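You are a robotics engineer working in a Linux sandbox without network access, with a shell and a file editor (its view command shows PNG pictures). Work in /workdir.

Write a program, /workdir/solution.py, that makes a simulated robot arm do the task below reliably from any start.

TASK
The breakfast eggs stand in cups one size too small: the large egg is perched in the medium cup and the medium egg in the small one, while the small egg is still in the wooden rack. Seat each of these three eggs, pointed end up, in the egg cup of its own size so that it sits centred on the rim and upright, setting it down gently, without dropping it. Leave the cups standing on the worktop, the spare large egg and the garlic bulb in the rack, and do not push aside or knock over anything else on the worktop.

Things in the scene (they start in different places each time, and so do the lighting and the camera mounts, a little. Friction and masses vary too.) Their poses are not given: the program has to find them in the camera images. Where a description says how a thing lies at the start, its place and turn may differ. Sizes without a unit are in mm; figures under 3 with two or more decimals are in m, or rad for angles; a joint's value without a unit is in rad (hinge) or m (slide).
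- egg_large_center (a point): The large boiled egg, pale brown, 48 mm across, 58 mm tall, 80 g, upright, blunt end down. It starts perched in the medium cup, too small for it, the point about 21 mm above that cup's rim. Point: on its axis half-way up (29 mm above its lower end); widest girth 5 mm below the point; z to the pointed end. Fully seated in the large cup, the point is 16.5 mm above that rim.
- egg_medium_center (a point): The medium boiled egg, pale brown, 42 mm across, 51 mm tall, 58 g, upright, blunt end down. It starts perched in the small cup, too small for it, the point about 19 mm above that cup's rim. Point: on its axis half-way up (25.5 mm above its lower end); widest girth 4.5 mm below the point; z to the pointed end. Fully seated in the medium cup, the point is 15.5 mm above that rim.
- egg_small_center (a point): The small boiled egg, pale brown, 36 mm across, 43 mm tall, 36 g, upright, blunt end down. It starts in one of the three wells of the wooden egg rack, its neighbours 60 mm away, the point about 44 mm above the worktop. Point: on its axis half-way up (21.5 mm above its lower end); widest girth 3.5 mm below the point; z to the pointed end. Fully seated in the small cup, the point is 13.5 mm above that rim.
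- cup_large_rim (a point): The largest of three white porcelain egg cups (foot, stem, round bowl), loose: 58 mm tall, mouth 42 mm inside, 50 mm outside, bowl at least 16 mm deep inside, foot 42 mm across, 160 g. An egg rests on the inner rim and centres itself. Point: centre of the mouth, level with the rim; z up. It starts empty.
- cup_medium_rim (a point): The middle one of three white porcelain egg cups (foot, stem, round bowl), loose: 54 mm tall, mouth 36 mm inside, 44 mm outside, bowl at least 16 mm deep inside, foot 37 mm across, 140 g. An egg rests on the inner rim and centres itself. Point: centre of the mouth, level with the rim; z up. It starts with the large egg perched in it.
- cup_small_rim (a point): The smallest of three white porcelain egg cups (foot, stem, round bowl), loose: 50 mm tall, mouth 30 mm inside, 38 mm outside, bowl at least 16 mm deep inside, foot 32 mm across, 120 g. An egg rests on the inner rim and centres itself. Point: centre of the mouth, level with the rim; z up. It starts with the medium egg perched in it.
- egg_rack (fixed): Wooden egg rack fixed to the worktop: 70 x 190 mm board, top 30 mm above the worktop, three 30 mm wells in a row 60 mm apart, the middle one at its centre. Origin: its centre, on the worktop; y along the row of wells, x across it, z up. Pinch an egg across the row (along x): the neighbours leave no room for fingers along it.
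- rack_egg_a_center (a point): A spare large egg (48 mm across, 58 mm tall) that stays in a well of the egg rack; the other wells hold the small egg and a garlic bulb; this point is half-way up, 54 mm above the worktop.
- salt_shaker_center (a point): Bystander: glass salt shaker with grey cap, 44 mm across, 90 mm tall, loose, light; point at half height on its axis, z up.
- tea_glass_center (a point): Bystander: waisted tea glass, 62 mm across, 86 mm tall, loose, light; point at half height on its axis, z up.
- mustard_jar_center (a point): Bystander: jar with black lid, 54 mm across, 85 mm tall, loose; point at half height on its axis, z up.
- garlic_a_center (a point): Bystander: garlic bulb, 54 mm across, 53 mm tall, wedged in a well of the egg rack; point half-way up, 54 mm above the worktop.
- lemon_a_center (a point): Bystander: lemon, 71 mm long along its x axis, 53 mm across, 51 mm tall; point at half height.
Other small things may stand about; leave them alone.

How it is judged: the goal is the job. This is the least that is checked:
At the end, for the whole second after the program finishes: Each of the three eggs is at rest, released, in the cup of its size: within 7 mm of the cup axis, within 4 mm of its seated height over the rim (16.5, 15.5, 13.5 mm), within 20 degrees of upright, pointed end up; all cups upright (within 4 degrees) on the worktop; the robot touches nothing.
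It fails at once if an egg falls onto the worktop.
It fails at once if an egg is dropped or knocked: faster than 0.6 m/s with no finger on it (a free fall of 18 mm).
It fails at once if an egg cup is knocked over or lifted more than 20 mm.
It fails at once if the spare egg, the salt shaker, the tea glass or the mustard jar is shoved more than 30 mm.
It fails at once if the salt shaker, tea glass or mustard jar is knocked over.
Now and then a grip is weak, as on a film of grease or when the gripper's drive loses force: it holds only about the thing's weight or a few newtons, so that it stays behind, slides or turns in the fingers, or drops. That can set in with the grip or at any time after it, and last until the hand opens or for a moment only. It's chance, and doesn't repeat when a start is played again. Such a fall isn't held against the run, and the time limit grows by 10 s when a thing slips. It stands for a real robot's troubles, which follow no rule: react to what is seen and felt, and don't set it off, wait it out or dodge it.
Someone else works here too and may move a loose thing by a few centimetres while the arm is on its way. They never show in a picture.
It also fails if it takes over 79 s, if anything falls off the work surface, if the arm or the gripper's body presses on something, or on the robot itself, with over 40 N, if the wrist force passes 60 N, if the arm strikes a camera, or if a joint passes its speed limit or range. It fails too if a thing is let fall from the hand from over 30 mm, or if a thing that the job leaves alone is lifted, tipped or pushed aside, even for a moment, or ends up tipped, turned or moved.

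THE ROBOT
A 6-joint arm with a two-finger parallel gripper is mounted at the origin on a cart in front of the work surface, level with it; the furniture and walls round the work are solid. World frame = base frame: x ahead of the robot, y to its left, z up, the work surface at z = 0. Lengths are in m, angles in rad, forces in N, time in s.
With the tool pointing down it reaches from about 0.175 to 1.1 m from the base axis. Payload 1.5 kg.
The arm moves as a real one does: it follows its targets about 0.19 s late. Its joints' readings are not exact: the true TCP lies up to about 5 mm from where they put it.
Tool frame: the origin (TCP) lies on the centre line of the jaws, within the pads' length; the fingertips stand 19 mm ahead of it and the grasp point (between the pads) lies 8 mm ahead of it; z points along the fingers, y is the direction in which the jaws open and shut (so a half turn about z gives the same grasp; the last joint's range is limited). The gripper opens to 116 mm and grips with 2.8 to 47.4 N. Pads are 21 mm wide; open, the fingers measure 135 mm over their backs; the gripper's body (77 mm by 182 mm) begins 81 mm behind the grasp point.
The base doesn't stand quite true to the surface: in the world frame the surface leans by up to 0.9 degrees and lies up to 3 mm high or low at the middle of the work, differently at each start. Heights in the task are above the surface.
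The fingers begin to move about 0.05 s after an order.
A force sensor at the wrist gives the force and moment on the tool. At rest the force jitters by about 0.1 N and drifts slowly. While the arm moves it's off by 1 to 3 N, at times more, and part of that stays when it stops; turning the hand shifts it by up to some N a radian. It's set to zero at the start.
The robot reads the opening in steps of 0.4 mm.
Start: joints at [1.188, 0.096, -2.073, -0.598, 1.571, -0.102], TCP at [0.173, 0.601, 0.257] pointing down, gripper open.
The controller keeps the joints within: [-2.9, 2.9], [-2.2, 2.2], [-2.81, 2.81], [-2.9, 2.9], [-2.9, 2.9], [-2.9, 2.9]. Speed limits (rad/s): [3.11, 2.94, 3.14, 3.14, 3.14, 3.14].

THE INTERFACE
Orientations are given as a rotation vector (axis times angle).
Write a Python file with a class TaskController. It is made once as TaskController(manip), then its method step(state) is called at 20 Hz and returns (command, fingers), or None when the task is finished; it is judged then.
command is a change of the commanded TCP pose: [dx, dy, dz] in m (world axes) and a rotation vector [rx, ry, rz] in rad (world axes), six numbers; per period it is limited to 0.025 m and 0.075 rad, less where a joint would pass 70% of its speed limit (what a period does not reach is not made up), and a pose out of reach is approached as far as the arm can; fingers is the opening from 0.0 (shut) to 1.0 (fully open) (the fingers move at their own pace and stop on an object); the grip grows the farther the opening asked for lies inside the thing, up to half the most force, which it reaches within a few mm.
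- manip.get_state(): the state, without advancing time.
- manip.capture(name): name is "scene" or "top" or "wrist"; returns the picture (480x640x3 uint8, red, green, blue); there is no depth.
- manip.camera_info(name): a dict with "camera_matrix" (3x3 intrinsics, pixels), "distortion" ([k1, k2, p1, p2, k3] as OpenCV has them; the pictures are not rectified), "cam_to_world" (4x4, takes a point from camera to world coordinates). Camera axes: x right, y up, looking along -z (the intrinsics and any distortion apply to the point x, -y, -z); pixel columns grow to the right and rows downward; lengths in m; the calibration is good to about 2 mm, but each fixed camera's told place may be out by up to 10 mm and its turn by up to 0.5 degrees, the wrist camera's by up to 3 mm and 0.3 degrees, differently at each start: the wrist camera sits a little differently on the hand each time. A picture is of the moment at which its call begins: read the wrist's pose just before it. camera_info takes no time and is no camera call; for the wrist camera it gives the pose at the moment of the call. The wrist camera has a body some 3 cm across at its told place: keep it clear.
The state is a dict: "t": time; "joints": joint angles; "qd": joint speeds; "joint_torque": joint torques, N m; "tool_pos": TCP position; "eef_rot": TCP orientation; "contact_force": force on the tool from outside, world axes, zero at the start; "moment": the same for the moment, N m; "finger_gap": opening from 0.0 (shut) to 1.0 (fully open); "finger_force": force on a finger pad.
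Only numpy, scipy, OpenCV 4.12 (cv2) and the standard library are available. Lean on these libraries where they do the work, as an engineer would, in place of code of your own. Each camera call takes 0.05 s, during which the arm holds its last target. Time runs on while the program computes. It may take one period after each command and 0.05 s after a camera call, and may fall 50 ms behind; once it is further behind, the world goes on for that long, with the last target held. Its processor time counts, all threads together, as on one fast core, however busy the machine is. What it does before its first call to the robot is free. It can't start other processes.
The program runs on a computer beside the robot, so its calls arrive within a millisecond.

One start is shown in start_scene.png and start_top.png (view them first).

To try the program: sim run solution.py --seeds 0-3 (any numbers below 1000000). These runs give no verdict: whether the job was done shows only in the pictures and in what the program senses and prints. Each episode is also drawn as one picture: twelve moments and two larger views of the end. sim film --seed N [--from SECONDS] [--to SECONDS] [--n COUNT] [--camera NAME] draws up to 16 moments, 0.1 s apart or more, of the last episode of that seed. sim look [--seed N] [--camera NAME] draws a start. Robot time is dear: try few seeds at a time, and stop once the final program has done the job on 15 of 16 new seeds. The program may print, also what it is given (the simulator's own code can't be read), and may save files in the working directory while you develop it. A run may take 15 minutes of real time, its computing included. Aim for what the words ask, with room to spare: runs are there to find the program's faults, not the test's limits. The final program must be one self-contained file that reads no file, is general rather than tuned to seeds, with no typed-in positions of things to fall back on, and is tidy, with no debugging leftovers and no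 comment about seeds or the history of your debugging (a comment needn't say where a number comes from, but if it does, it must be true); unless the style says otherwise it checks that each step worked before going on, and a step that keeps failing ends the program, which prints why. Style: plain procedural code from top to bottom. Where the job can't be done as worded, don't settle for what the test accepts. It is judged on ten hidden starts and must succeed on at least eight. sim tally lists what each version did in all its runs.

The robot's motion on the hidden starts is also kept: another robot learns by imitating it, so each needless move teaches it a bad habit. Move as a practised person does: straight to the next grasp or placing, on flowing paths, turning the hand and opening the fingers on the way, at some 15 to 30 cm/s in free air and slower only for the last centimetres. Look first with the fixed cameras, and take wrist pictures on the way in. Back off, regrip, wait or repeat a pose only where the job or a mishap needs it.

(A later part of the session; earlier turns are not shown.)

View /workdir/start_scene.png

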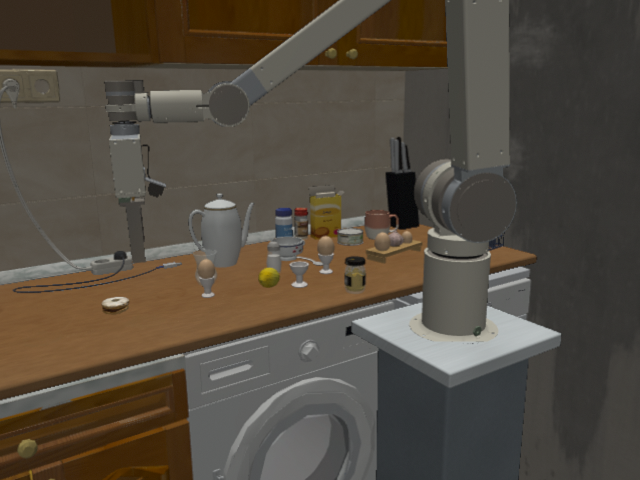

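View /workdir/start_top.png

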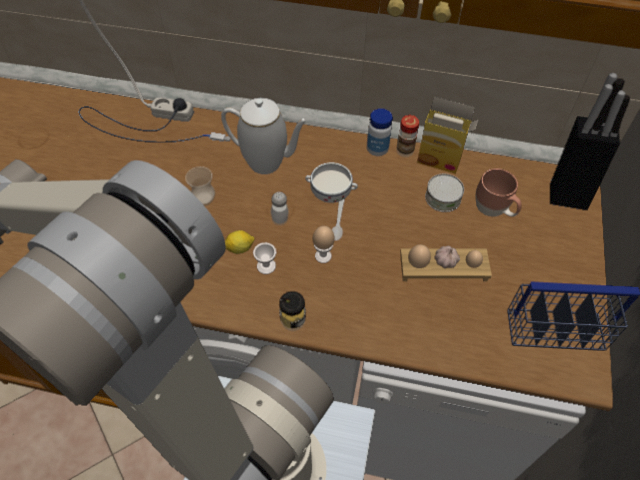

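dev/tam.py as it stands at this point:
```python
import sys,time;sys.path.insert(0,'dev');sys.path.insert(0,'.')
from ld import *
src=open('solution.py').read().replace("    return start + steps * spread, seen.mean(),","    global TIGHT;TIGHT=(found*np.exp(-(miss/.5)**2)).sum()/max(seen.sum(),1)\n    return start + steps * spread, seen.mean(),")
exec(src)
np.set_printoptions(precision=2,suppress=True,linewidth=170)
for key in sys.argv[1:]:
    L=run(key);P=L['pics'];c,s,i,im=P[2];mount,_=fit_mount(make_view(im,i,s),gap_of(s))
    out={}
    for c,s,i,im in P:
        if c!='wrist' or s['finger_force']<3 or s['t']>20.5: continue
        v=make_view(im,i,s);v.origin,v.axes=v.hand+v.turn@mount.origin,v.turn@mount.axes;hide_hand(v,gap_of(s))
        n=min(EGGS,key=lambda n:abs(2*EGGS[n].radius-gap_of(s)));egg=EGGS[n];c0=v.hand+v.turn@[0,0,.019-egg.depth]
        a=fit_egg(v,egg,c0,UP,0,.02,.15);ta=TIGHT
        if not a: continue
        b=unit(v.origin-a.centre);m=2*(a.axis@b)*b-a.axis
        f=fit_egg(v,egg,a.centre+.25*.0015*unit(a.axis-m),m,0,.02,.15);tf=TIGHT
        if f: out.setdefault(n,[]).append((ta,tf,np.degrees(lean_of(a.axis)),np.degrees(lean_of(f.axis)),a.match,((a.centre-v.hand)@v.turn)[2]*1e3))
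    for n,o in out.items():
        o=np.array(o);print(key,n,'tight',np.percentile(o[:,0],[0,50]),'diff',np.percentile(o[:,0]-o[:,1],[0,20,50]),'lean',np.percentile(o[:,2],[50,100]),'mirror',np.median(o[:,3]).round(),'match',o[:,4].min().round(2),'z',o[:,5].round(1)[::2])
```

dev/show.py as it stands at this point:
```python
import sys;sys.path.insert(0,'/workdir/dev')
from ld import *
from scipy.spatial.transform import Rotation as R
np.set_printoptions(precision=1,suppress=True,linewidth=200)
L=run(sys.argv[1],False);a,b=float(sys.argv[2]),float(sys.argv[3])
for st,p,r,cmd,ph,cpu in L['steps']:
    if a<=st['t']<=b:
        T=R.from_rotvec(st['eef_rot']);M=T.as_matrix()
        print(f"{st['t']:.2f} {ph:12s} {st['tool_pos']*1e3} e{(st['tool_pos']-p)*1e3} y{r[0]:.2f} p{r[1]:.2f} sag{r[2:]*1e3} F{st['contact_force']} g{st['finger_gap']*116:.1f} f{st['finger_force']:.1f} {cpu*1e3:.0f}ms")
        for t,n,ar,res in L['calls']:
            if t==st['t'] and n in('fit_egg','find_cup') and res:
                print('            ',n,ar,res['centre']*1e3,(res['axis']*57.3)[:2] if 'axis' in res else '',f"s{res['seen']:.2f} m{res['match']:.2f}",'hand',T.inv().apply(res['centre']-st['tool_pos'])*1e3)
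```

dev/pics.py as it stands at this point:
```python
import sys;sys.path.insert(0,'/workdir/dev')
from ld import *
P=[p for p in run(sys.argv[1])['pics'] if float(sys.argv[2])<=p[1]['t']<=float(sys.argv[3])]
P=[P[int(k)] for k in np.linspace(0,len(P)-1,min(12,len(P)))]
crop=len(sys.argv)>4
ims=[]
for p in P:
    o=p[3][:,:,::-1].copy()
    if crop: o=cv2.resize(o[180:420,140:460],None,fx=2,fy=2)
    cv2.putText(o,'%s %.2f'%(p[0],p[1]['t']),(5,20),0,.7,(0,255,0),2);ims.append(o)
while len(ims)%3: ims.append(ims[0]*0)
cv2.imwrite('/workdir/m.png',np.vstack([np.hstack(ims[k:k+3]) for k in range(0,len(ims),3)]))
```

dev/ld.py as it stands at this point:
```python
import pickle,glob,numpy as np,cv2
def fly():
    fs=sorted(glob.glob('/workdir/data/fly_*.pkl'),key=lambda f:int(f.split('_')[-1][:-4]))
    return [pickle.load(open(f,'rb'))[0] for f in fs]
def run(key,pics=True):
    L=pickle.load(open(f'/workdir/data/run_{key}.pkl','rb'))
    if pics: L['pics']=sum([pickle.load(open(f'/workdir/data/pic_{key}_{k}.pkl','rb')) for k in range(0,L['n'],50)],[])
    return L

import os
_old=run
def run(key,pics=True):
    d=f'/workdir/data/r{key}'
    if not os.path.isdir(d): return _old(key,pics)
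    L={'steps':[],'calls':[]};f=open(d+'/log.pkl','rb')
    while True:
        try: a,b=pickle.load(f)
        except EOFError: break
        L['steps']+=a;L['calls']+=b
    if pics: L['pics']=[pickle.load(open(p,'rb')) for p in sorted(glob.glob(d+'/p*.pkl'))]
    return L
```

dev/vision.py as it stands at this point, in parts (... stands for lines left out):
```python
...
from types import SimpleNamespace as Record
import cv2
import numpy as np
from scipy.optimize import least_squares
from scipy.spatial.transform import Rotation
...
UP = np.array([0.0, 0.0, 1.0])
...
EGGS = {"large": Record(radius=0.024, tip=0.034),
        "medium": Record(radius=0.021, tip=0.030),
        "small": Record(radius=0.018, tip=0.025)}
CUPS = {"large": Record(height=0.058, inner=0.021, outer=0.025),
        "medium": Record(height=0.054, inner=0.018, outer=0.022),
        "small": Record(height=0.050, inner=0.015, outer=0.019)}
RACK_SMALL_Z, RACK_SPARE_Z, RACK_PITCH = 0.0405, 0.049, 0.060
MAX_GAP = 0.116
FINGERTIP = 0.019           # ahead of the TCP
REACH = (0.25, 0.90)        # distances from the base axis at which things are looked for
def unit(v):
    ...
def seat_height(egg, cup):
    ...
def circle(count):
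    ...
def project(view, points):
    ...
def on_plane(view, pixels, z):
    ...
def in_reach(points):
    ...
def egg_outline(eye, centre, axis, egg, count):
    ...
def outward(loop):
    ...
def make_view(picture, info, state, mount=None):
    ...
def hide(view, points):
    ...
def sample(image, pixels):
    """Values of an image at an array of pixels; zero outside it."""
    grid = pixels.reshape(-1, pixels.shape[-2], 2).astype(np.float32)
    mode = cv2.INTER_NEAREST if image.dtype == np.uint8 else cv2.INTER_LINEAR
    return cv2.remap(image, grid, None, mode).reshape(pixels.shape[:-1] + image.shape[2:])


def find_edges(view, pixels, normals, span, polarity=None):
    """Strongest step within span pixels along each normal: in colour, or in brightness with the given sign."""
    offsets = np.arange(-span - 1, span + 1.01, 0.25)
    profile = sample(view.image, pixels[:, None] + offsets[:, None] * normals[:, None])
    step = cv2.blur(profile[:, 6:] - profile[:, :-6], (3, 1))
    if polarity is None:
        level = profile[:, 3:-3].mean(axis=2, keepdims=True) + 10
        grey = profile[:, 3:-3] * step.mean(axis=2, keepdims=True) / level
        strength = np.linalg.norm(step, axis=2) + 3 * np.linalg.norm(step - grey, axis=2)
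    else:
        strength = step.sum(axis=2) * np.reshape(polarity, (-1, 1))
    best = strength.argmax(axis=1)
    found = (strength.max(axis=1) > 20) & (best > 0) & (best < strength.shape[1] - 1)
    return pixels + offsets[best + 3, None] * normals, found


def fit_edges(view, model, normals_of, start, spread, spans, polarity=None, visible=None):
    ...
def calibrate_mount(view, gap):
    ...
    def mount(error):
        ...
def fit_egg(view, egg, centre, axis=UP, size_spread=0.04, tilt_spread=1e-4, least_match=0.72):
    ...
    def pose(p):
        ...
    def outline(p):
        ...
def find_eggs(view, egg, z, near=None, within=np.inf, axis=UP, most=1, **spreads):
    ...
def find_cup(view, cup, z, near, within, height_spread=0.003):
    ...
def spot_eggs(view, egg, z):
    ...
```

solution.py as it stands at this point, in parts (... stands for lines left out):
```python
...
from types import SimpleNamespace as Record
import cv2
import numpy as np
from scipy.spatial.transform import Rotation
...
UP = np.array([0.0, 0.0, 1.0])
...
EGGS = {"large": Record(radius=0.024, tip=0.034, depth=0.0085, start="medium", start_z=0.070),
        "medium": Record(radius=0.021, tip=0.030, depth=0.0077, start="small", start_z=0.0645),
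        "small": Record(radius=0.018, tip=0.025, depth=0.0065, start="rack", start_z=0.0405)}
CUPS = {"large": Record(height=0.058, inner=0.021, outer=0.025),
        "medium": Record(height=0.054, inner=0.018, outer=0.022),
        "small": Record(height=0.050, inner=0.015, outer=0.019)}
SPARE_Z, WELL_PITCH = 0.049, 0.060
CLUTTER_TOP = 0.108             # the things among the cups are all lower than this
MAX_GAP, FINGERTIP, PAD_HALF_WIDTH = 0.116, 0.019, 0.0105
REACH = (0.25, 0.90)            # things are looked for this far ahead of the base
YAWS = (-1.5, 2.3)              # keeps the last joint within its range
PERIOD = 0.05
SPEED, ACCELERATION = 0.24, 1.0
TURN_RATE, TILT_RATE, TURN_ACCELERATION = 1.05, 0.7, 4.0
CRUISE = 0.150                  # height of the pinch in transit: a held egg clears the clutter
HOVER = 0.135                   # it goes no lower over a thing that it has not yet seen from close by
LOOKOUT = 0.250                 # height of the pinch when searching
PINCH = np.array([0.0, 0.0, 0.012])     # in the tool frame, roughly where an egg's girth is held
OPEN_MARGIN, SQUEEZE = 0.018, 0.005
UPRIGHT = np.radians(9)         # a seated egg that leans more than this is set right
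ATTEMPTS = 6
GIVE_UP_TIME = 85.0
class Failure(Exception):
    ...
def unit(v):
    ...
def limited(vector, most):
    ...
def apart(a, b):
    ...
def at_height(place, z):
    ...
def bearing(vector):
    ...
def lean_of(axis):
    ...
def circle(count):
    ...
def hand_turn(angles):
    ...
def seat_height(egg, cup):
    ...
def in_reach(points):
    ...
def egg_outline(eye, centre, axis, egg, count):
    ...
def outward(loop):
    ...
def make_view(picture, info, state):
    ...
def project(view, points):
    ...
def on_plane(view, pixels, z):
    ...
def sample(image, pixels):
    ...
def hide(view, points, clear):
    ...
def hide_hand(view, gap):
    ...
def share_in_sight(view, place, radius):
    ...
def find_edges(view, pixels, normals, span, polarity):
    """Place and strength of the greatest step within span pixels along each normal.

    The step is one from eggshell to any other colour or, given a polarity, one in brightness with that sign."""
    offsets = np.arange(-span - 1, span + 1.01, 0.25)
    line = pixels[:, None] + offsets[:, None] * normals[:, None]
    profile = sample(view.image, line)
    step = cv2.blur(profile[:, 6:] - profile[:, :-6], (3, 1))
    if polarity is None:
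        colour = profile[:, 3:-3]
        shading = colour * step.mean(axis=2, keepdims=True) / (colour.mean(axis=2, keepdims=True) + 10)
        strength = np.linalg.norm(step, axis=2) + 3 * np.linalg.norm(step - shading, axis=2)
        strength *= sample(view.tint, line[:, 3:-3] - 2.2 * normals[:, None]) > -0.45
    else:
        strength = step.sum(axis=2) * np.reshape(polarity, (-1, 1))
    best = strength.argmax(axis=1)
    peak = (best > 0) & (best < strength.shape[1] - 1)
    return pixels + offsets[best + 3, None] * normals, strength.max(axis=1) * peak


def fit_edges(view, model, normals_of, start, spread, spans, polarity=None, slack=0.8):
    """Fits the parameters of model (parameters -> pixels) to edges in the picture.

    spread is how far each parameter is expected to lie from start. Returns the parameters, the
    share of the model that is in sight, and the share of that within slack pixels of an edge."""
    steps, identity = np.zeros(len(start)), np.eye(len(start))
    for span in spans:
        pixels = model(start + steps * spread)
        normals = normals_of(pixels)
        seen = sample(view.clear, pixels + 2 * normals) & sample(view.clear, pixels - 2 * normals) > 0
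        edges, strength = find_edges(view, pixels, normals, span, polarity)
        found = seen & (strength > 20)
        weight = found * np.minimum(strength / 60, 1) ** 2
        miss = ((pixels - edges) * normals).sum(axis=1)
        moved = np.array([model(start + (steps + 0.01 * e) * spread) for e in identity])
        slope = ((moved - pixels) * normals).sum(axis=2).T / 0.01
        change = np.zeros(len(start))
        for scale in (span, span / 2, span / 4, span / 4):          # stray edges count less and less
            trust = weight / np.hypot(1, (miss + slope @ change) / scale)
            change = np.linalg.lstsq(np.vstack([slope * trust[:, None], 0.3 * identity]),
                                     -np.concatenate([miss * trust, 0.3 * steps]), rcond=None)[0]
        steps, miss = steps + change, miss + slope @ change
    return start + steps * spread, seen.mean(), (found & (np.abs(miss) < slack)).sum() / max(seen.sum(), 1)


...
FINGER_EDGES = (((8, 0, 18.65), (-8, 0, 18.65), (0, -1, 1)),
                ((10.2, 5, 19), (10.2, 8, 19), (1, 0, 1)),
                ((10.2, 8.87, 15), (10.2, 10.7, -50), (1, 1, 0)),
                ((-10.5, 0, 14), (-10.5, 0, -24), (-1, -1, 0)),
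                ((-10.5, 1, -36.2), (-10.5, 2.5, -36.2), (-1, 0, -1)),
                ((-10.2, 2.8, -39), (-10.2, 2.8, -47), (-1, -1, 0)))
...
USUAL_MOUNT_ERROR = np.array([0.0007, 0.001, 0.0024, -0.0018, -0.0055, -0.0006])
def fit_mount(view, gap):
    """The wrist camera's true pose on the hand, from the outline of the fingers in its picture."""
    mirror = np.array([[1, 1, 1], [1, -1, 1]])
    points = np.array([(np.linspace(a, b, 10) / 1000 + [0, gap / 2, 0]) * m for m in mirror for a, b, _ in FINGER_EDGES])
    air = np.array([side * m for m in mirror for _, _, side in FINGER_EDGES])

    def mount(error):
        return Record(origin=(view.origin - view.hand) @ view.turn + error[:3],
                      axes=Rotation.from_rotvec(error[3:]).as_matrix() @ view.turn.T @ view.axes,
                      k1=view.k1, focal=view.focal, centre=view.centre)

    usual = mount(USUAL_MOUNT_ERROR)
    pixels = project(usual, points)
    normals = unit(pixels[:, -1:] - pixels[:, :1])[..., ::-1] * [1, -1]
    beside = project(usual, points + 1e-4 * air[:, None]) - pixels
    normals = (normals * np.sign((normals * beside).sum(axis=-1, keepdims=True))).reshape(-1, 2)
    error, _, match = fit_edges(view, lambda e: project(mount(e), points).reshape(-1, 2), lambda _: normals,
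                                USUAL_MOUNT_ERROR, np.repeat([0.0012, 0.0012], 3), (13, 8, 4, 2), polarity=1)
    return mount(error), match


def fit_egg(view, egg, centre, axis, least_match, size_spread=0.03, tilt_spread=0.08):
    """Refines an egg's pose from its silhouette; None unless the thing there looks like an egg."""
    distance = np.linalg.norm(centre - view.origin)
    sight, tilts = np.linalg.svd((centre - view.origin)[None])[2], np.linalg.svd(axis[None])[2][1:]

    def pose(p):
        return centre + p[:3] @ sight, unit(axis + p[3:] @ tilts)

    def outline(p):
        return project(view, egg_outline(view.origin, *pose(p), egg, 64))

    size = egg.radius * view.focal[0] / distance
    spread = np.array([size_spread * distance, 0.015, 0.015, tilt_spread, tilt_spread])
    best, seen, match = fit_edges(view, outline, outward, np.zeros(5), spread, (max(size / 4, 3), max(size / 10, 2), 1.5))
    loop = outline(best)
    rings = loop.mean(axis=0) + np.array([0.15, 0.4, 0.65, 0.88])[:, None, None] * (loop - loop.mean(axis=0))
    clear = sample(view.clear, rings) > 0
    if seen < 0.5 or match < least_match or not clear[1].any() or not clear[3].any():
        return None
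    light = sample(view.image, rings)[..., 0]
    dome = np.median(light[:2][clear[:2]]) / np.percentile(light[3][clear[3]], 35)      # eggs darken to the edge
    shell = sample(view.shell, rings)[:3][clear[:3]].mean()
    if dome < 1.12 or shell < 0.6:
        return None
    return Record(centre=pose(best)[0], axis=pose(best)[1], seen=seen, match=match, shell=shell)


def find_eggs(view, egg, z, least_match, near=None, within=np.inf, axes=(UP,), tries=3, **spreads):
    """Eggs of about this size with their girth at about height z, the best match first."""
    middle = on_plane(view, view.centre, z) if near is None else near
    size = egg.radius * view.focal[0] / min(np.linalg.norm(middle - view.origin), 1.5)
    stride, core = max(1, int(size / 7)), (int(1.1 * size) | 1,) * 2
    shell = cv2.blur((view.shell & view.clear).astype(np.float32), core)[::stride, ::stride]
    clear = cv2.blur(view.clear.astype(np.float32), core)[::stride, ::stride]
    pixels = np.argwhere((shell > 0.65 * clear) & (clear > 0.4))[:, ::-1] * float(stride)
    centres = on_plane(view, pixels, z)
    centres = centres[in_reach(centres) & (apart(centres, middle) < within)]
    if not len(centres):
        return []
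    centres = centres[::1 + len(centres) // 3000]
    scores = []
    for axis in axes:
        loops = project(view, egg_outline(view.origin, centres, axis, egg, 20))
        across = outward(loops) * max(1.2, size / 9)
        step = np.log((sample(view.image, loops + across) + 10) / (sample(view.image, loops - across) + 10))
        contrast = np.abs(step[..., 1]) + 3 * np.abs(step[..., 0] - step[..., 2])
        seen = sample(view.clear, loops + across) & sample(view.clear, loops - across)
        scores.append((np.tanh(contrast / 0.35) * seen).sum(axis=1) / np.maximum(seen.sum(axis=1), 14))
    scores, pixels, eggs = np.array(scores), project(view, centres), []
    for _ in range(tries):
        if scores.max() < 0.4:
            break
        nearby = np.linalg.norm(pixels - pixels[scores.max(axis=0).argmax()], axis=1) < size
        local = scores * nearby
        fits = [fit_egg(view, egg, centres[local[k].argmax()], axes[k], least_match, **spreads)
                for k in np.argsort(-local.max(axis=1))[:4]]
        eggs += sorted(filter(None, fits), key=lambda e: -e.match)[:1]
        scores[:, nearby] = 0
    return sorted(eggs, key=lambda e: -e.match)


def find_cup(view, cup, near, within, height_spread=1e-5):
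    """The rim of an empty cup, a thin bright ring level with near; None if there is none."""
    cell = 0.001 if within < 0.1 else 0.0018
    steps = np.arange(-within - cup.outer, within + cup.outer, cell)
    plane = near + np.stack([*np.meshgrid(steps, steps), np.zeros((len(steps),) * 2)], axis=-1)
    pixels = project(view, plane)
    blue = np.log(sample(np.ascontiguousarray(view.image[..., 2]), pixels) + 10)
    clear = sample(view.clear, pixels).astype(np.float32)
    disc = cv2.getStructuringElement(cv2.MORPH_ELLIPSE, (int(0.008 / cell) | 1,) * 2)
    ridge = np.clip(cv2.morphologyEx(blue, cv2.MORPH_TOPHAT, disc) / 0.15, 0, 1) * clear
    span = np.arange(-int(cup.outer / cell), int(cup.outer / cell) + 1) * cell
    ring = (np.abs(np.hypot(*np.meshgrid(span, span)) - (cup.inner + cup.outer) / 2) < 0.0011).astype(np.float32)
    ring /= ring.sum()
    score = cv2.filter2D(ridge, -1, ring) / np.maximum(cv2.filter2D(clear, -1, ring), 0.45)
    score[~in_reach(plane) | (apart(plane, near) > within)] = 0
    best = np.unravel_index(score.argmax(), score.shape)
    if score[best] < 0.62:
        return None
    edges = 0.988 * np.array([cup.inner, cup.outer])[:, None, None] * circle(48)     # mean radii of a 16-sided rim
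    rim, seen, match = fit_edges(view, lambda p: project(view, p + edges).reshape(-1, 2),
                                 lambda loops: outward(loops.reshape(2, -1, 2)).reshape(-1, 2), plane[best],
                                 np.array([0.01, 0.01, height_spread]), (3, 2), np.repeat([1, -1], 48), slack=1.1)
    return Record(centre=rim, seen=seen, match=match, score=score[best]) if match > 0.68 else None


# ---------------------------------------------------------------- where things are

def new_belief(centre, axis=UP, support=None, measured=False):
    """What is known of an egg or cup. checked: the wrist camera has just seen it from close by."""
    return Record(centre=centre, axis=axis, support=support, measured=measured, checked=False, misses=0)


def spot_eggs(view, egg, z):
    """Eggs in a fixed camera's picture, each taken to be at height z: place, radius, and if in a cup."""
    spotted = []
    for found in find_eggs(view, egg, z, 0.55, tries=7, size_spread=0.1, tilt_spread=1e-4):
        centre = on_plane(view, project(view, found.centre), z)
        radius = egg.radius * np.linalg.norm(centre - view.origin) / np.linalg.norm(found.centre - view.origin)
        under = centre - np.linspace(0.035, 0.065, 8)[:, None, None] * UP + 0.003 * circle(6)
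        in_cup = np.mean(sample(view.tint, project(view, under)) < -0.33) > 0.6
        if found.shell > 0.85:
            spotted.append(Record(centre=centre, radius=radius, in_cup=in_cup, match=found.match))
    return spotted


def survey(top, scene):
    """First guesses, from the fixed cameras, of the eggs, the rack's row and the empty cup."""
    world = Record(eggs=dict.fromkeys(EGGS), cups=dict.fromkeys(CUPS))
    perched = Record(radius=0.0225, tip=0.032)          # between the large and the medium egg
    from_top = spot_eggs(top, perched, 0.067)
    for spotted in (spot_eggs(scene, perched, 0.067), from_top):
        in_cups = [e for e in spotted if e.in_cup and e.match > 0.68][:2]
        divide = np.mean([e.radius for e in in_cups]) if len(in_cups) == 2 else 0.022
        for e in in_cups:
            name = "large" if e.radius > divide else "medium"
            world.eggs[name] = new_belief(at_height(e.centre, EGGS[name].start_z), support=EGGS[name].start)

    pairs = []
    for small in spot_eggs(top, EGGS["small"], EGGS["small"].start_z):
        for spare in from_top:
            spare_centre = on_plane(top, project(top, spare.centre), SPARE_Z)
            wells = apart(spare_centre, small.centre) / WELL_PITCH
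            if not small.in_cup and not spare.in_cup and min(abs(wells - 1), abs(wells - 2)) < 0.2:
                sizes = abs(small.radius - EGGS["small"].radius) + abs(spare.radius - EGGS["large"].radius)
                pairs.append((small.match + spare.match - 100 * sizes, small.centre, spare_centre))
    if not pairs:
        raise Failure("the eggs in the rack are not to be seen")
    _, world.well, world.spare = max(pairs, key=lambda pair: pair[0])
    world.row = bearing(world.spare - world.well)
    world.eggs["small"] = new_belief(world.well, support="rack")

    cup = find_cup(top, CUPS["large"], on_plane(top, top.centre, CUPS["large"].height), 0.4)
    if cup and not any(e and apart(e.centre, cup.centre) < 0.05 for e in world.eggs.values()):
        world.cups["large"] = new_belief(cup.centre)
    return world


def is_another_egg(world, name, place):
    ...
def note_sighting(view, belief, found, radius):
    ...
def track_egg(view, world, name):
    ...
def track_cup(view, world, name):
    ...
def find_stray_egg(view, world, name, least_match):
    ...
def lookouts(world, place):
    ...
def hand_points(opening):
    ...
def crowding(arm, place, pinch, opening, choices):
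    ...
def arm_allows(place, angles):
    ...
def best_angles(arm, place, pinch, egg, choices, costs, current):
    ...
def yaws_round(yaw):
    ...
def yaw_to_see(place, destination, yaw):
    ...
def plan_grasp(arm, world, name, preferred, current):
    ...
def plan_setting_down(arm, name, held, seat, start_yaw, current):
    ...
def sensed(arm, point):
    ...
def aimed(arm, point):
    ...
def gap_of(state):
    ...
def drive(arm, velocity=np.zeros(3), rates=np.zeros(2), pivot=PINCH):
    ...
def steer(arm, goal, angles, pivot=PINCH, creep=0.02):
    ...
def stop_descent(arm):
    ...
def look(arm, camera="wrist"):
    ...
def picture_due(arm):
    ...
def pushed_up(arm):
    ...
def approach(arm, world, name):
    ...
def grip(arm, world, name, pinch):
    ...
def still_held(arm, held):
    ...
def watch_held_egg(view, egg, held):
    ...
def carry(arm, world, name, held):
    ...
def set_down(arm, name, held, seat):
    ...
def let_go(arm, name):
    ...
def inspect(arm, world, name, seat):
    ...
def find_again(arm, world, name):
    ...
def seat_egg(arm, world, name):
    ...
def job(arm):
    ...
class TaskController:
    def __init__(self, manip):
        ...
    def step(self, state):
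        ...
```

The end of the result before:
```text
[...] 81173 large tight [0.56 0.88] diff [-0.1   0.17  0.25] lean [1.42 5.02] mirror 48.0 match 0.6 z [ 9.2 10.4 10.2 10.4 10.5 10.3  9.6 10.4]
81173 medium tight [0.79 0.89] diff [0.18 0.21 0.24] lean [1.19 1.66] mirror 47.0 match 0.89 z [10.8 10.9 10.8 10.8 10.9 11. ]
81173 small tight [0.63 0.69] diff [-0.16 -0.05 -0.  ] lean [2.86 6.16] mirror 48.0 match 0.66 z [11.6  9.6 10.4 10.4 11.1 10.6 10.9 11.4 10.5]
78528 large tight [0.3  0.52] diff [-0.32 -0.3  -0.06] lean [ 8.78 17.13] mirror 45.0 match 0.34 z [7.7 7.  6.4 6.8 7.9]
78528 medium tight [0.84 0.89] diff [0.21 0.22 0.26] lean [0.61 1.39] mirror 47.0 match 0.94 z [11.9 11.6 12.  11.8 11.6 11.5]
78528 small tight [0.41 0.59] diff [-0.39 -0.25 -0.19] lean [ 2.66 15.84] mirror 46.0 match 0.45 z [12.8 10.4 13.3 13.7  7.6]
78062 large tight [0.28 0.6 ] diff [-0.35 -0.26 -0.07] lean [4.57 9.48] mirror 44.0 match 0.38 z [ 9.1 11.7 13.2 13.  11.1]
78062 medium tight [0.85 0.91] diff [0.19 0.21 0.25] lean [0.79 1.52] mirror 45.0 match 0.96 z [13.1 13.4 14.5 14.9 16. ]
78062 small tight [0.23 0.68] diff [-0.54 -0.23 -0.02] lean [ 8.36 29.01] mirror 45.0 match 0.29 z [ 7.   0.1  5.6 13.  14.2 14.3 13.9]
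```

```bash
cd /workdir; python3 - <<'E'
s=open('solution.py').read()
def rep(a,b,n=1):
    global s
    assert s.count(a)==n,(a,s.count(a))
    s=s.replace(a,b)
rep('''    best = strength.argmax(axis=1)
''','''    strength *= sample(view.clear, line[:, 3:-3] + 2 * normals[:, None])
    best = strength.argmax(axis=1)
''')
open('solution.py','w').write(s)
E
python3 dev/tam.py 77154 81306 79602 80383 81173 78528 78062
```

```text
77154 large tight [0.84 0.89] diff [0.18 0.23 0.26] lean [0.55 2.25] mirror 47.0 match 0.93 z [11.3 11.8 11.6 11.7 11.6 11.7 11.6]
77154 medium tight [0.84 0.87] diff [0.19 0.26 0.27] lean [1.14 1.72] mirror 46.0 match 0.94 z [11.6 11.6 11.4 11.7 11.9]
77154 small tight [0.73 0.89] diff [-0.03  0.08  0.16] lean [1.01 6.41] mirror 45.0 match 0.81 z [12.9 12.5 11.7  9.6 13.1 12.8 12.8]
81306 large tight [0.81 0.89] diff [0.19 0.19 0.21] lean [0.56 1.52] mirror 47.0 match 0.9 z [10.9 11.2 10.9 11.  11.3]
81306 medium tight [0.86 0.91] diff [0.26 0.3  0.31] lean [1.1  1.93] mirror 47.0 match 0.96 z [12.1 12.  12.  11.7 12.2]
81306 small tight [0.83 0.92] diff [0.11 0.15 0.18] lean [0.71 2.79] mirror 46.0 match 0.91 z [12.2 12.7 13.8 13.4 13.2 13.5 13.5 13.6 13.3 13.5]
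79602 large tight [0.8  0.88] diff [0.19 0.22 0.24] lean [0.86 1.53] mirror 47.0 match 0.95 z [11.  11.3 11.7 11.3 11.2 11.5]
79602 medium tight [0.83 0.87] diff [0.24 0.26 0.29] lean [0.4  1.65] mirror 45.0 match 0.94 z [11.5 12.  11.5 11.9]
79602 small tight [0.8 0.9] diff [0.09 0.14 0.2 ] lean [0.77 3.85] mirror 45.0 match 0.91 z [12.3 12.8 13.6 13.  13.6 13.7 13.9 14.6 13.4]
80383 large tight [0.85 0.9 ] diff [0.25 0.26 0.28] lean [0.83 1.35] mirror 47.0 match 0.94 z [10.9 10.7 11.3 11.2]
80383 medium tight [0.84 0.92] diff [0.19 0.23 0.27] lean [0.78 1.58] mirror 47.0 match 0.91 z [12.2 12.4 12.  12.5 12.5 12.1]
80383 small tight [0.57 0.92] diff [0.   0.17 0.19] lean [ 0.5  23.64] mirror 47.0 match 0.76 z [13.3 13.2 12.9  5.1 13.1 12.9 13.1 12.8 13. ]
81173 large tight [0.81 0.9 ] diff [0.15 0.18 0.21] lean [1.1  1.73] mirror 48.0 match 0.91 z [10.4 10.8 10.4 10.9 10.4 10.8 10.6 10.7]
81173 medium tight [0.79 0.91] diff [0.21 0.23 0.25] lean [1.29 1.59] mirror 47.0 match 0.91 z [10.8 11.  10.9 10.9 10.8 11. ]
81173 small tight [0.74 0.9 ] diff [-0.06  0.14  0.18] lean [3.23 4.98] mirror 48.0 match 0.93 z [11.5 11.7 10.9 11.2 11.5 11.6 11.6 11.5 11.8]
78528 large tight [0.78 0.89] diff [0.12 0.2  0.23] lean [0.67 4.14] mirror 46.0 match 0.9 z [11.8 11.6 11.6  9.2 11.5 11.3]
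78528 medium tight [0.85 0.9 ] diff [0.21 0.23 0.25] lean [0.55 1.09] mirror 47.0 match 0.96 z [12.  11.7 11.9 11.8 11.7 11.5]
78528 small tight [0.69 0.87] diff [-0.05  0.09  0.12] lean [1.84 5.38] mirror 46.0 match 0.84 z [12.8 13.4 13.6 13.6 12.5]
78062 large tight [0.83 0.88] diff [0.19 0.2  0.24] lean [0.92 1.85] mirror 44.0 match 0.94 z [13.  13.1 13.1 13.3 13.2]
78062 medium tight [0.85 0.91] diff [0.21 0.22 0.23] lean [0.97 1.66] mirror 45.0 match 0.96 z [13.  13.3 14.7 14.9 15.8]
78062 small tight [0.67 0.82] diff [-0.07  0.04  0.08] lean [ 1.16 10.11] mirror 44.0 match 0.83 z [13.6 14.2 13.3 13.8 14.  14.2 14.5]
```

```bash
cd /workdir; python3 dev/show.py 81173 0 7 | grep -B1 "find_cup" | cut -c1-130 | grep -v "^--" | head -30; python3 dev/pics.py 81173 0 3.2
```

View /workdir/m.png

```text
0.94 approach     [220.8 525.1 257.6] e[-36.3  57.    0.9] y1.29 p0.00 sag[-0.1  0.3  0. ] F[ 0.5 -0.4 -0.2] g65.9 f0.0 52ms
             find_cup [0.27] [382.  333.6  58. ]  s0.91 m0.75 hand [-139.2  207.9  199.7]
             find_cup [0.006] [382.3 333.   57.2]  s0.91 m0.75 hand [-139.7  208.4  200.5]
1.34 approach     [274.2 445.  259. ] e[-35.3  58.7   2.4] y1.29 p0.00 sag[-0.1  0.3  0. ] F[-0.7  0.1 -0.6] g65.9 f0.0 54ms
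             find_cup [0.27] [382.8 332.1  58. ]  s1.00 m0.71 hand [-79.8 135.  200.9]
             find_cup [0.006] [382.9 331.7  57.1]  s1.00 m0.70 hand [-80.2 135.2 201.7]
1.74 approach     [326.5 362.9 258.9] e[-35.4  58.5   2.2] y1.29 p0.00 sag[-0.1  0.3  0. ] F[-0.1  0.6  0.9] g65.9 f0.0 59ms
             find_cup [0.27] [383.8 330.   58. ]  s1.00 m0.70 hand [-17.   63.4 201. ]
             fit_egg [0.85, 0.02, 0.15, 0.024] [480.9 207.7 185.9] [-0.7  0.8] s0.66 m0.98 hand [-0.4 -0.1 10.6]
             find_cup [0.27] [510.4 101.4  58. ]  s0.28 m0.89 hand [-94.3  57.9 138.5]
             fit_egg [0.85, 0.02, 0.15, 0.024] [472.5 241.6 187.4] [-1.   1.1] s0.64 m0.98 hand [-0.4 -0.  10.5]
             find_cup [0.27] [383.7 331.5  58. ]  s1.00 m0.82 hand [  61.9 -109.9  139.9]
             find_cup [0.006] [381.6 331.7  52.7]  s1.00 m0.96 hand [  61.6 -112.   145.2]
6.04 carry        [470.6 257.  199.6] e[ 33.9 -30.6  -0. ] y1.29 p0.00 sag[ 0.4 -0.   1.1] F[ 0.2 -1.3 -0.6] g47.2 f23.7 34ms
             find_cup [0.07] [381.6 331.3  52.7]  s1.00 m0.99 hand [  46.7 -106.1  146.9]
             find_cup [0.006] [381.7 331.3  53. ]  s1.00 m0.99 hand [  46.8 -105.9  146.7]
             fit_egg [0.85, 0.02, 0.15, 0.024] [392.4 326.4 159.8] [-0.9  1.2] s0.66 m1.00 hand [-0.3 -0.  10.4]
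             find_cup [0.07] [381.2 332.5  53. ]  s0.76 m0.82 hand [  2.3 -12.7 117.2]
             find_cup [0.006] [381.3 332.7  53.8]  s0.76 m0.81 hand [  2.5 -12.6 116.5]
6.84 carry        [381.8 334.4 148.8] e[ 0.7  1.4 39.7] y1.29 p0.00 sag[ 0.4 -0.   1.1] F[-0.6  0.2 -0.2] g47.2 f23.7 31ms
             find_cup [0.07] [382.  332.4  53.8]  s0.62 m0.88 hand [-2.   0.7 95.1]
```

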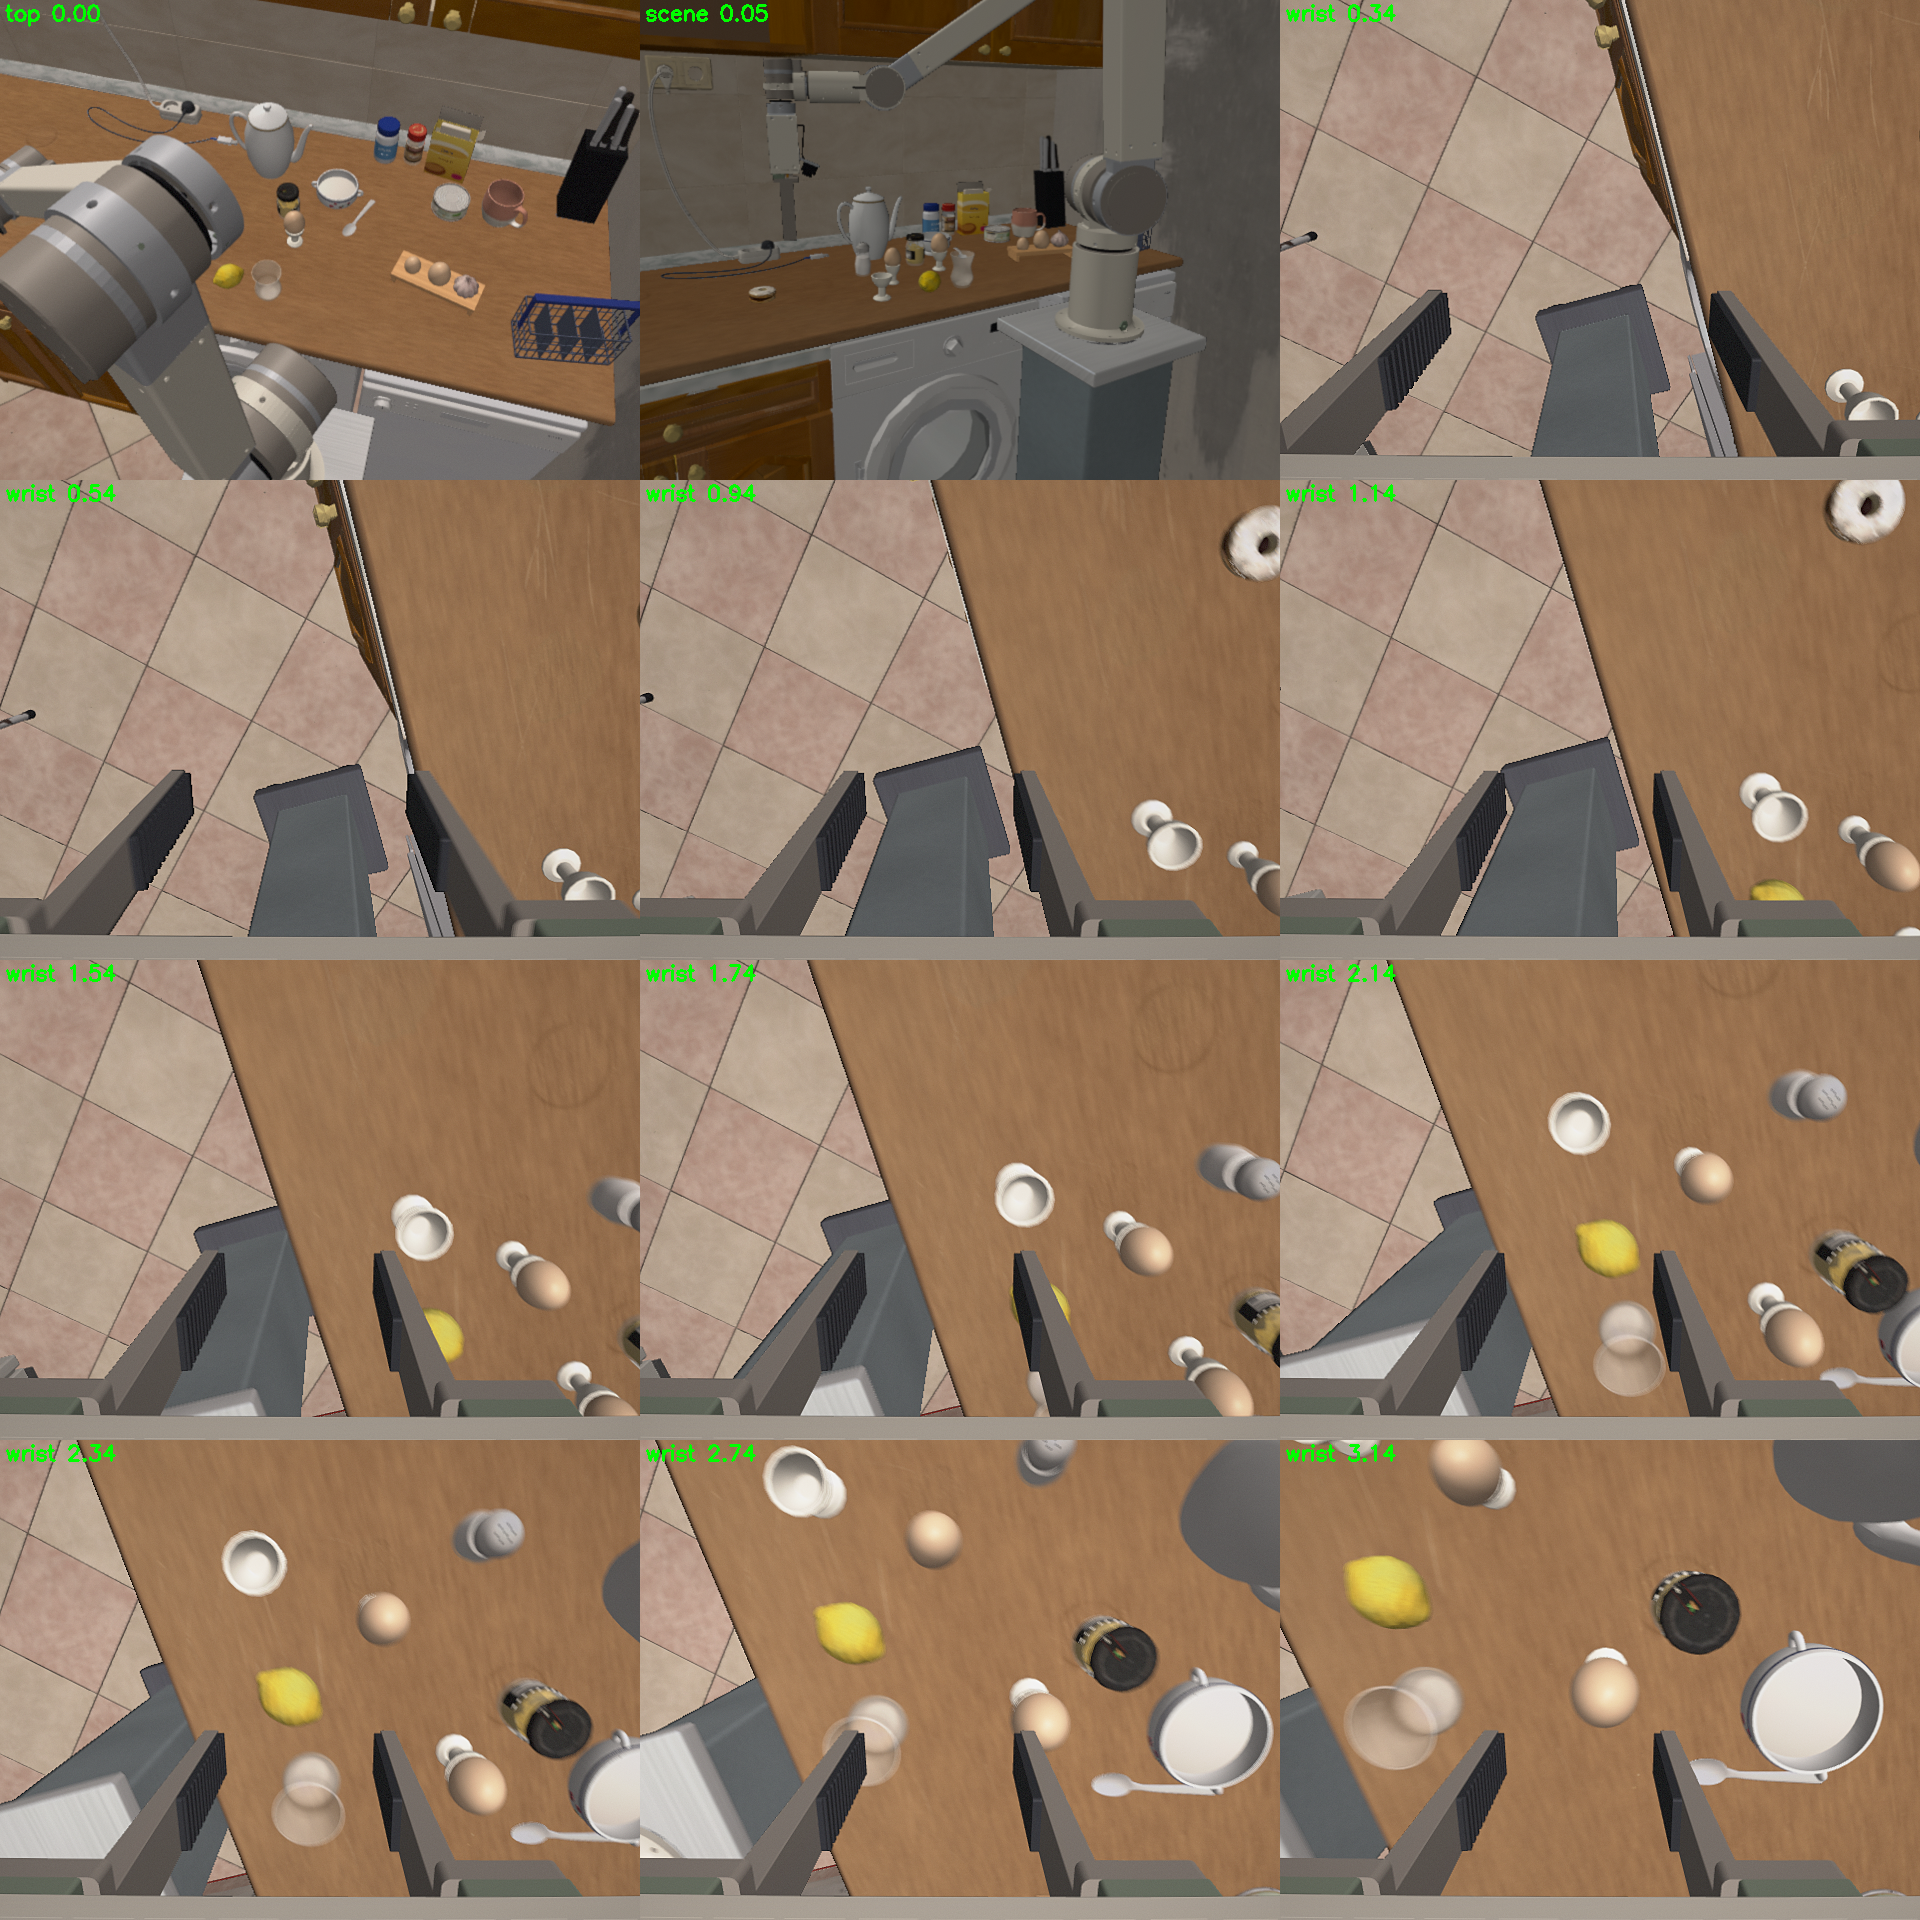

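```bash
cd /workdir; python3 - <<'E'
s=open('solution.py').read()
def rep(a,b,n=1):
    global s
    assert s.count(a)==n,(a,s.count(a))
    s=s.replace(a,b)
a=s.index("def find_cup");b=s.index("# ---------------------------------------------------------------- where things are")
s=s[:a]+'''def find_cup(view, cup, near, within, height_spread=1e-5):
    """An empty cup about level with near: a white disc with a bright rim. None if there is none."""
    cell = 0.001 if within < 0.1 else 0.0018
    steps = np.arange(-within - 0.032, within + 0.032, cell)
    plane = near + np.stack([*np.meshgrid(steps, steps), np.zeros((len(steps),) * 2)], axis=-1)
    pixels = project(view, plane)
    clear = sample(view.clear, pixels).astype(np.float32)
    white = (sample(view.tint, pixels) < -0.33) * clear
    blue = np.log(sample(np.ascontiguousarray(view.image[..., 2]), pixels) + 10)
    disc = cv2.getStructuringElement(cv2.MORPH_ELLIPSE, (int(0.009 / cell) | 1,) * 2)
    ridge = np.clip(cv2.morphologyEx(blue, cv2.MORPH_TOPHAT, disc) / 0.08, 0, 1) * white
    span = np.arange(-int(0.032 / cell), int(0.032 / cell) + 1) * cell
    radius = np.hypot(*np.meshgrid(span, span))

    def share(image, inner, outer, least_in_sight):
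        ring = ((radius >= inner) & (radius <= outer)).astype(np.float32)
        return cv2.filter2D(image, -1, ring) / np.maximum(cv2.filter2D(clear, -1, ring), least_in_sight * ring.sum())

    score = (share(white, 0, cup.inner, 0.2) * (0.7 * share(ridge, cup.inner + 0.0008, cup.outer - 0.0012, 0.4)
                                                + 0.3 * share(clear - white, cup.outer + 0.002, cup.outer + 0.005, 0.4)))
    score[~in_reach(plane) | (apart(plane, near) > within)] = 0
    best = np.unravel_index(score.argmax(), score.shape)
    if score[best] < 0.55:
        return None
    edges = 0.988 * np.array([cup.inner, cup.outer])[:, None, None] * circle(48)     # mean radii of a 16-sided rim
    rim, seen, misses = fit_edges(view, lambda p: project(view, p + edges).reshape(-1, 2),
                                  lambda loops: outward(loops.reshape(2, -1, 2)).reshape(-1, 2), plane[best],
                                  np.array([0.01, 0.01, height_spread]), (3, 2), np.repeat([1, -1], 48))
    match = np.mean(misses < 1.2)
    return Record(centre=rim, seen=seen, match=match, score=score[best]) if match > 0.5 else None


'''+s[b:]
rep('''    return start + steps * spread, seen.mean(), (found & (np.abs(miss) < slack)).sum() / max(seen.sum(), 1)''',
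'''    return start + steps * spread, seen.mean(), np.where(found, np.abs(miss), np.inf)[seen if seen.any() else slice(None)]''')
rep("polarity=None, slack=0.8):","polarity=None):")
rep("share of the model that is in sight, and the share of that within slack pixels of an edge.","share of the model that is in sight, and by how many pixels each point in sight misses an edge.")
rep("    error, _, match = fit_edges(","    error, _, misses = fit_edges(")
rep("                                USUAL_MOUNT_ERROR, np.repeat","                                 USUAL_MOUNT_ERROR, np.repeat")
rep("return mount(error), match","return mount(error), np.mean(misses < 0.8)")
rep("size_spread=0.03, tilt_spread=0.08):","size_spread=0.03, tilt_spread=1e-4, span=0.25):")
rep('''    best, seen, match = fit_edges(view, outline, outward, np.zeros(5), spread, (max(size / 4, 3), max(size / 10, 2), 1.5))
    loop = outline(best)
''','''    spans = (max(span * size, 3), max(0.4 * span * size, 2), 1.5)
    best, seen, misses = fit_edges(view, outline, outward, np.zeros(5), spread, spans)
    loop, match = outline(best), np.mean(misses < 0.8)
''')
rep('''seen=seen, match=match, shell=shell)
''','''seen=seen, match=match, shell=shell,
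                  closeness=np.mean(np.exp(-(misses / 0.5) ** 2)))


def fit_loose_egg(view, egg, centre, axis):
    """Refines the pose of an egg that may have turned.

    An outline hardly tells a lean from its mirror image about the line of sight, so both are tried."""
    def merit(fit):
        return fit.closeness - 0.1 * lean_of(fit.axis) if fit else -np.inf

    best = fit_egg(view, egg, centre, axis, 0.75, tilt_spread=0.15, span=0.07)
    if merit(best) < 0.78:
        best = max(best, fit_egg(view, egg, centre, axis, 0.75, tilt_spread=0.2), key=merit)
        centre, axis = (best.centre, best.axis) if best else (centre, axis)
        back = unit(view.origin - centre)
        mirrored = 2 * (axis @ back) * back - axis
        best = max(best, fit_egg(view, egg, centre, mirrored, 0.75, tilt_spread=0.2, span=0.12), key=merit)
    return best
''')
rep("sorted(filter(None, fits), key=lambda e: -e.match)[:1]","sorted(filter(None, fits), key=lambda e: 0.1 * lean_of(e.axis) - e.closeness)[:1]")
rep("def spot_eggs(view, egg, z):","def spot_eggs(view, egg, z, near=None, within=np.inf):")
rep("find_eggs(view, egg, z, 0.55, tries=7, size_spread=0.1, tilt_spread=1e-4)","find_eggs(view, egg, z, 0.55, near, within, tries=7 if near is None else 5, size_spread=0.1)")
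a=s.index("    pairs = []");b=s.index("    world.row =")
s=s[:a]+'''    pairs = []
    for spare in [e for e in from_top if not e.in_cup and e.match > 0.7 and e.radius > 0.0215]:
        spare_centre = on_plane(top, project(top, spare.centre), SPARE_Z)
        for small in spot_eggs(top, EGGS["small"], EGGS["small"].start_z, spare_centre, 2.2 * WELL_PITCH):
            wells = apart(spare_centre, small.centre) / WELL_PITCH
            if not small.in_cup and min(abs(wells - 1), abs(wells - 2)) < 0.15:
                sizes = abs(small.radius - EGGS["small"].radius) + abs(spare.radius - EGGS["large"].radius)
                pairs.append((small.match + spare.match - 100 * sizes, small.centre, spare_centre))
    if not pairs:
        raise Failure("the eggs in the rack are not to be seen")
    _, world.well, world.spare = max(pairs, key=lambda pair: pair[0])
'''+s[b:]
open('solution.py','w').write(s)
E
cat > dev/tcup.py <<'E'
import sys,time,os;sys.path.insert(0,'dev');sys.path.insert(0,'.')
from ld import *
from solution import *
np.set_printoptions(precision=2,suppress=True,linewidth=170)
def views(P):
    c,s,i,im=[p for p in P if p[0]=='wrist'][0];mount,_=fit_mount(make_view(im,i,s),gap_of(s))
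    for c,s,i,im in P:
        v=make_view(im,i,s)
        if c=='wrist': v.origin,v.axes=v.hand+v.turn@mount.origin,v.turn@mount.axes;hide_hand(v,gap_of(s))
        yield c,s,v
if __name__=='__main__':
  for key in sorted(d[1:] for d in os.listdir('data') if d[0]=='r' and d[1].isdigit()):
    L=run(key);tr=[r['centre'] for t,n,a,r in L['calls'] if n=='find_cup' and r and t<7.5 and r['match']>.7]
    T=[];F=[];miss=0
    for c,s,v in views(L['pics']):
        if c=='scene' or s['t']>14 or s['finger_force']>1: continue
        f=find_cup(v,CUPS['large'],on_plane(v,v.centre,.058),.27 if c=='wrist' else .4)
        if f and tr and apart(f.centre,tr[-1])<.04: T.append((f.score,f.match,f.seen))
        elif f: F.append((c,round(s['t'],1),(f.centre[:2]*1e3).round().tolist(),round(float(f.score),2),round(float(f.match),2),round(float(f.seen),2)))
        elif tr and s['t']<3.5 and c=='wrist' and share_in_sight(v,tr[-1],.025)>.7: miss+=1
    print(key,'true',len(T),np.percentile(T,[0,50],axis=0).ravel() if T else '','miss',miss,F)
    try:
        V=[v for c,s,v in views(L['pics'][:3])];t=time.process_time();w=survey(V[0],V[1]);print('    survey',round(time.process_time()-t,2),[None if e is None else (e.centre[:2]*1e3).round() for e in list(w.eggs.values())+[w.cups['large']]],round(w.row,2))
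    except Failure as e: print('    FAIL',e)
E
python3 dev/tcup.py
```

```text
77154 true 1 [0.83 0.9  1.   0.83 0.9  1.  ] miss 0 [('wrist', 8.0, [392.0, 131.0], 0.63, 0.52, 0.34), ('wrist', 9.0, [494.0, 357.0], 0.68, 0.55, 0.44)]
    survey 0.23 [array([543., 346.]), array([523., 195.]), array([ 466., -159.]), array([524., -21.])] -1.32
77166 true 13 [0.81 0.9  0.76 0.99 0.96 1.  ] miss 0 []
    survey 0.21 [array([508.,  92.]), array([490., 421.]), array([ 458., -303.]), array([486., 176.])] 1.92
78062 true 9 [0.83 0.91 0.35 0.95 0.99 0.92] miss 0 [('wrist', 8.4, [543.0, 165.0], 0.68, 0.53, 0.62)]
    survey 0.22 [array([534., 162.]), array([465.,  62.]), array([ 466., -234.]), None] -1.62
78528 true 14 [0.84 0.88 1.   0.9  0.95 1.  ] miss 0 []
    survey 0.22 [array([519., 146.]), array([387., 395.]), array([ 508., -113.]), array([443.,  28.])] -1.77
78844 true 0  miss 0 [('top', 0.0, [486.0, 18.0], 0.82, 0.9, 1.0)]
    survey 0.23 [array([486., 389.]), array([449., 129.]), array([ 480., -239.]), array([486.,  18.])] 1.71
79602 true 6 [0.7  0.81 0.44 0.85 0.91 1.  ] miss 0 [('wrist', 8.3, [459.0, 265.0], 0.84, 0.62, 0.39), ('wrist', 12.9, [365.0, 127.0], 0.77, 0.56, 0.35)]
    survey 0.2 [array([453., 267.]), array([498., 333.]), array([ 490., -199.]), array([443.,  73.])] 1.89
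80383 true 4 [0.76 0.89 0.46 0.84 0.92 0.72] miss 0 [('wrist', 2.5, [344.0, 64.0], 0.66, 0.58, 0.45), ('wrist', 8.1, [473.0, 161.0], 0.76, 0.53, 0.55)]
    survey 0.2 [array([470., 160.]), array([456., 311.]), array([ 431., -218.]), array([468.,  64.])] 1.5
80581 true 0  miss 0 []
    survey 0.22 [array([508.,  50.]), array([509., 155.]), array([ 383., -296.]), None] 1.13
81173 true 10 [0.76 0.58 0.91 0.83 0.67 1.  ] miss 0 []
    survey 0.2 [array([495.,  97.]), array([433., 276.]), array([ 468., -173.]), None] -1.81
81306 true 5 [0.78 0.88 0.98 0.81 0.9  1.  ] miss 0 [('wrist', 7.5, [537.0, 280.0], 0.62, 0.51, 0.39), ('wrist', 8.9, [538.0, 242.0], 0.65, 0.56, 0.64), ('wrist', 9.5, [546.0, 296.0], 0.8, 0.53, 0.35)]
    survey 0.21 [array([438., 230.]), array([492., 422.]), array([ 436., -230.]), array([534.,  66.])] -2.11
```

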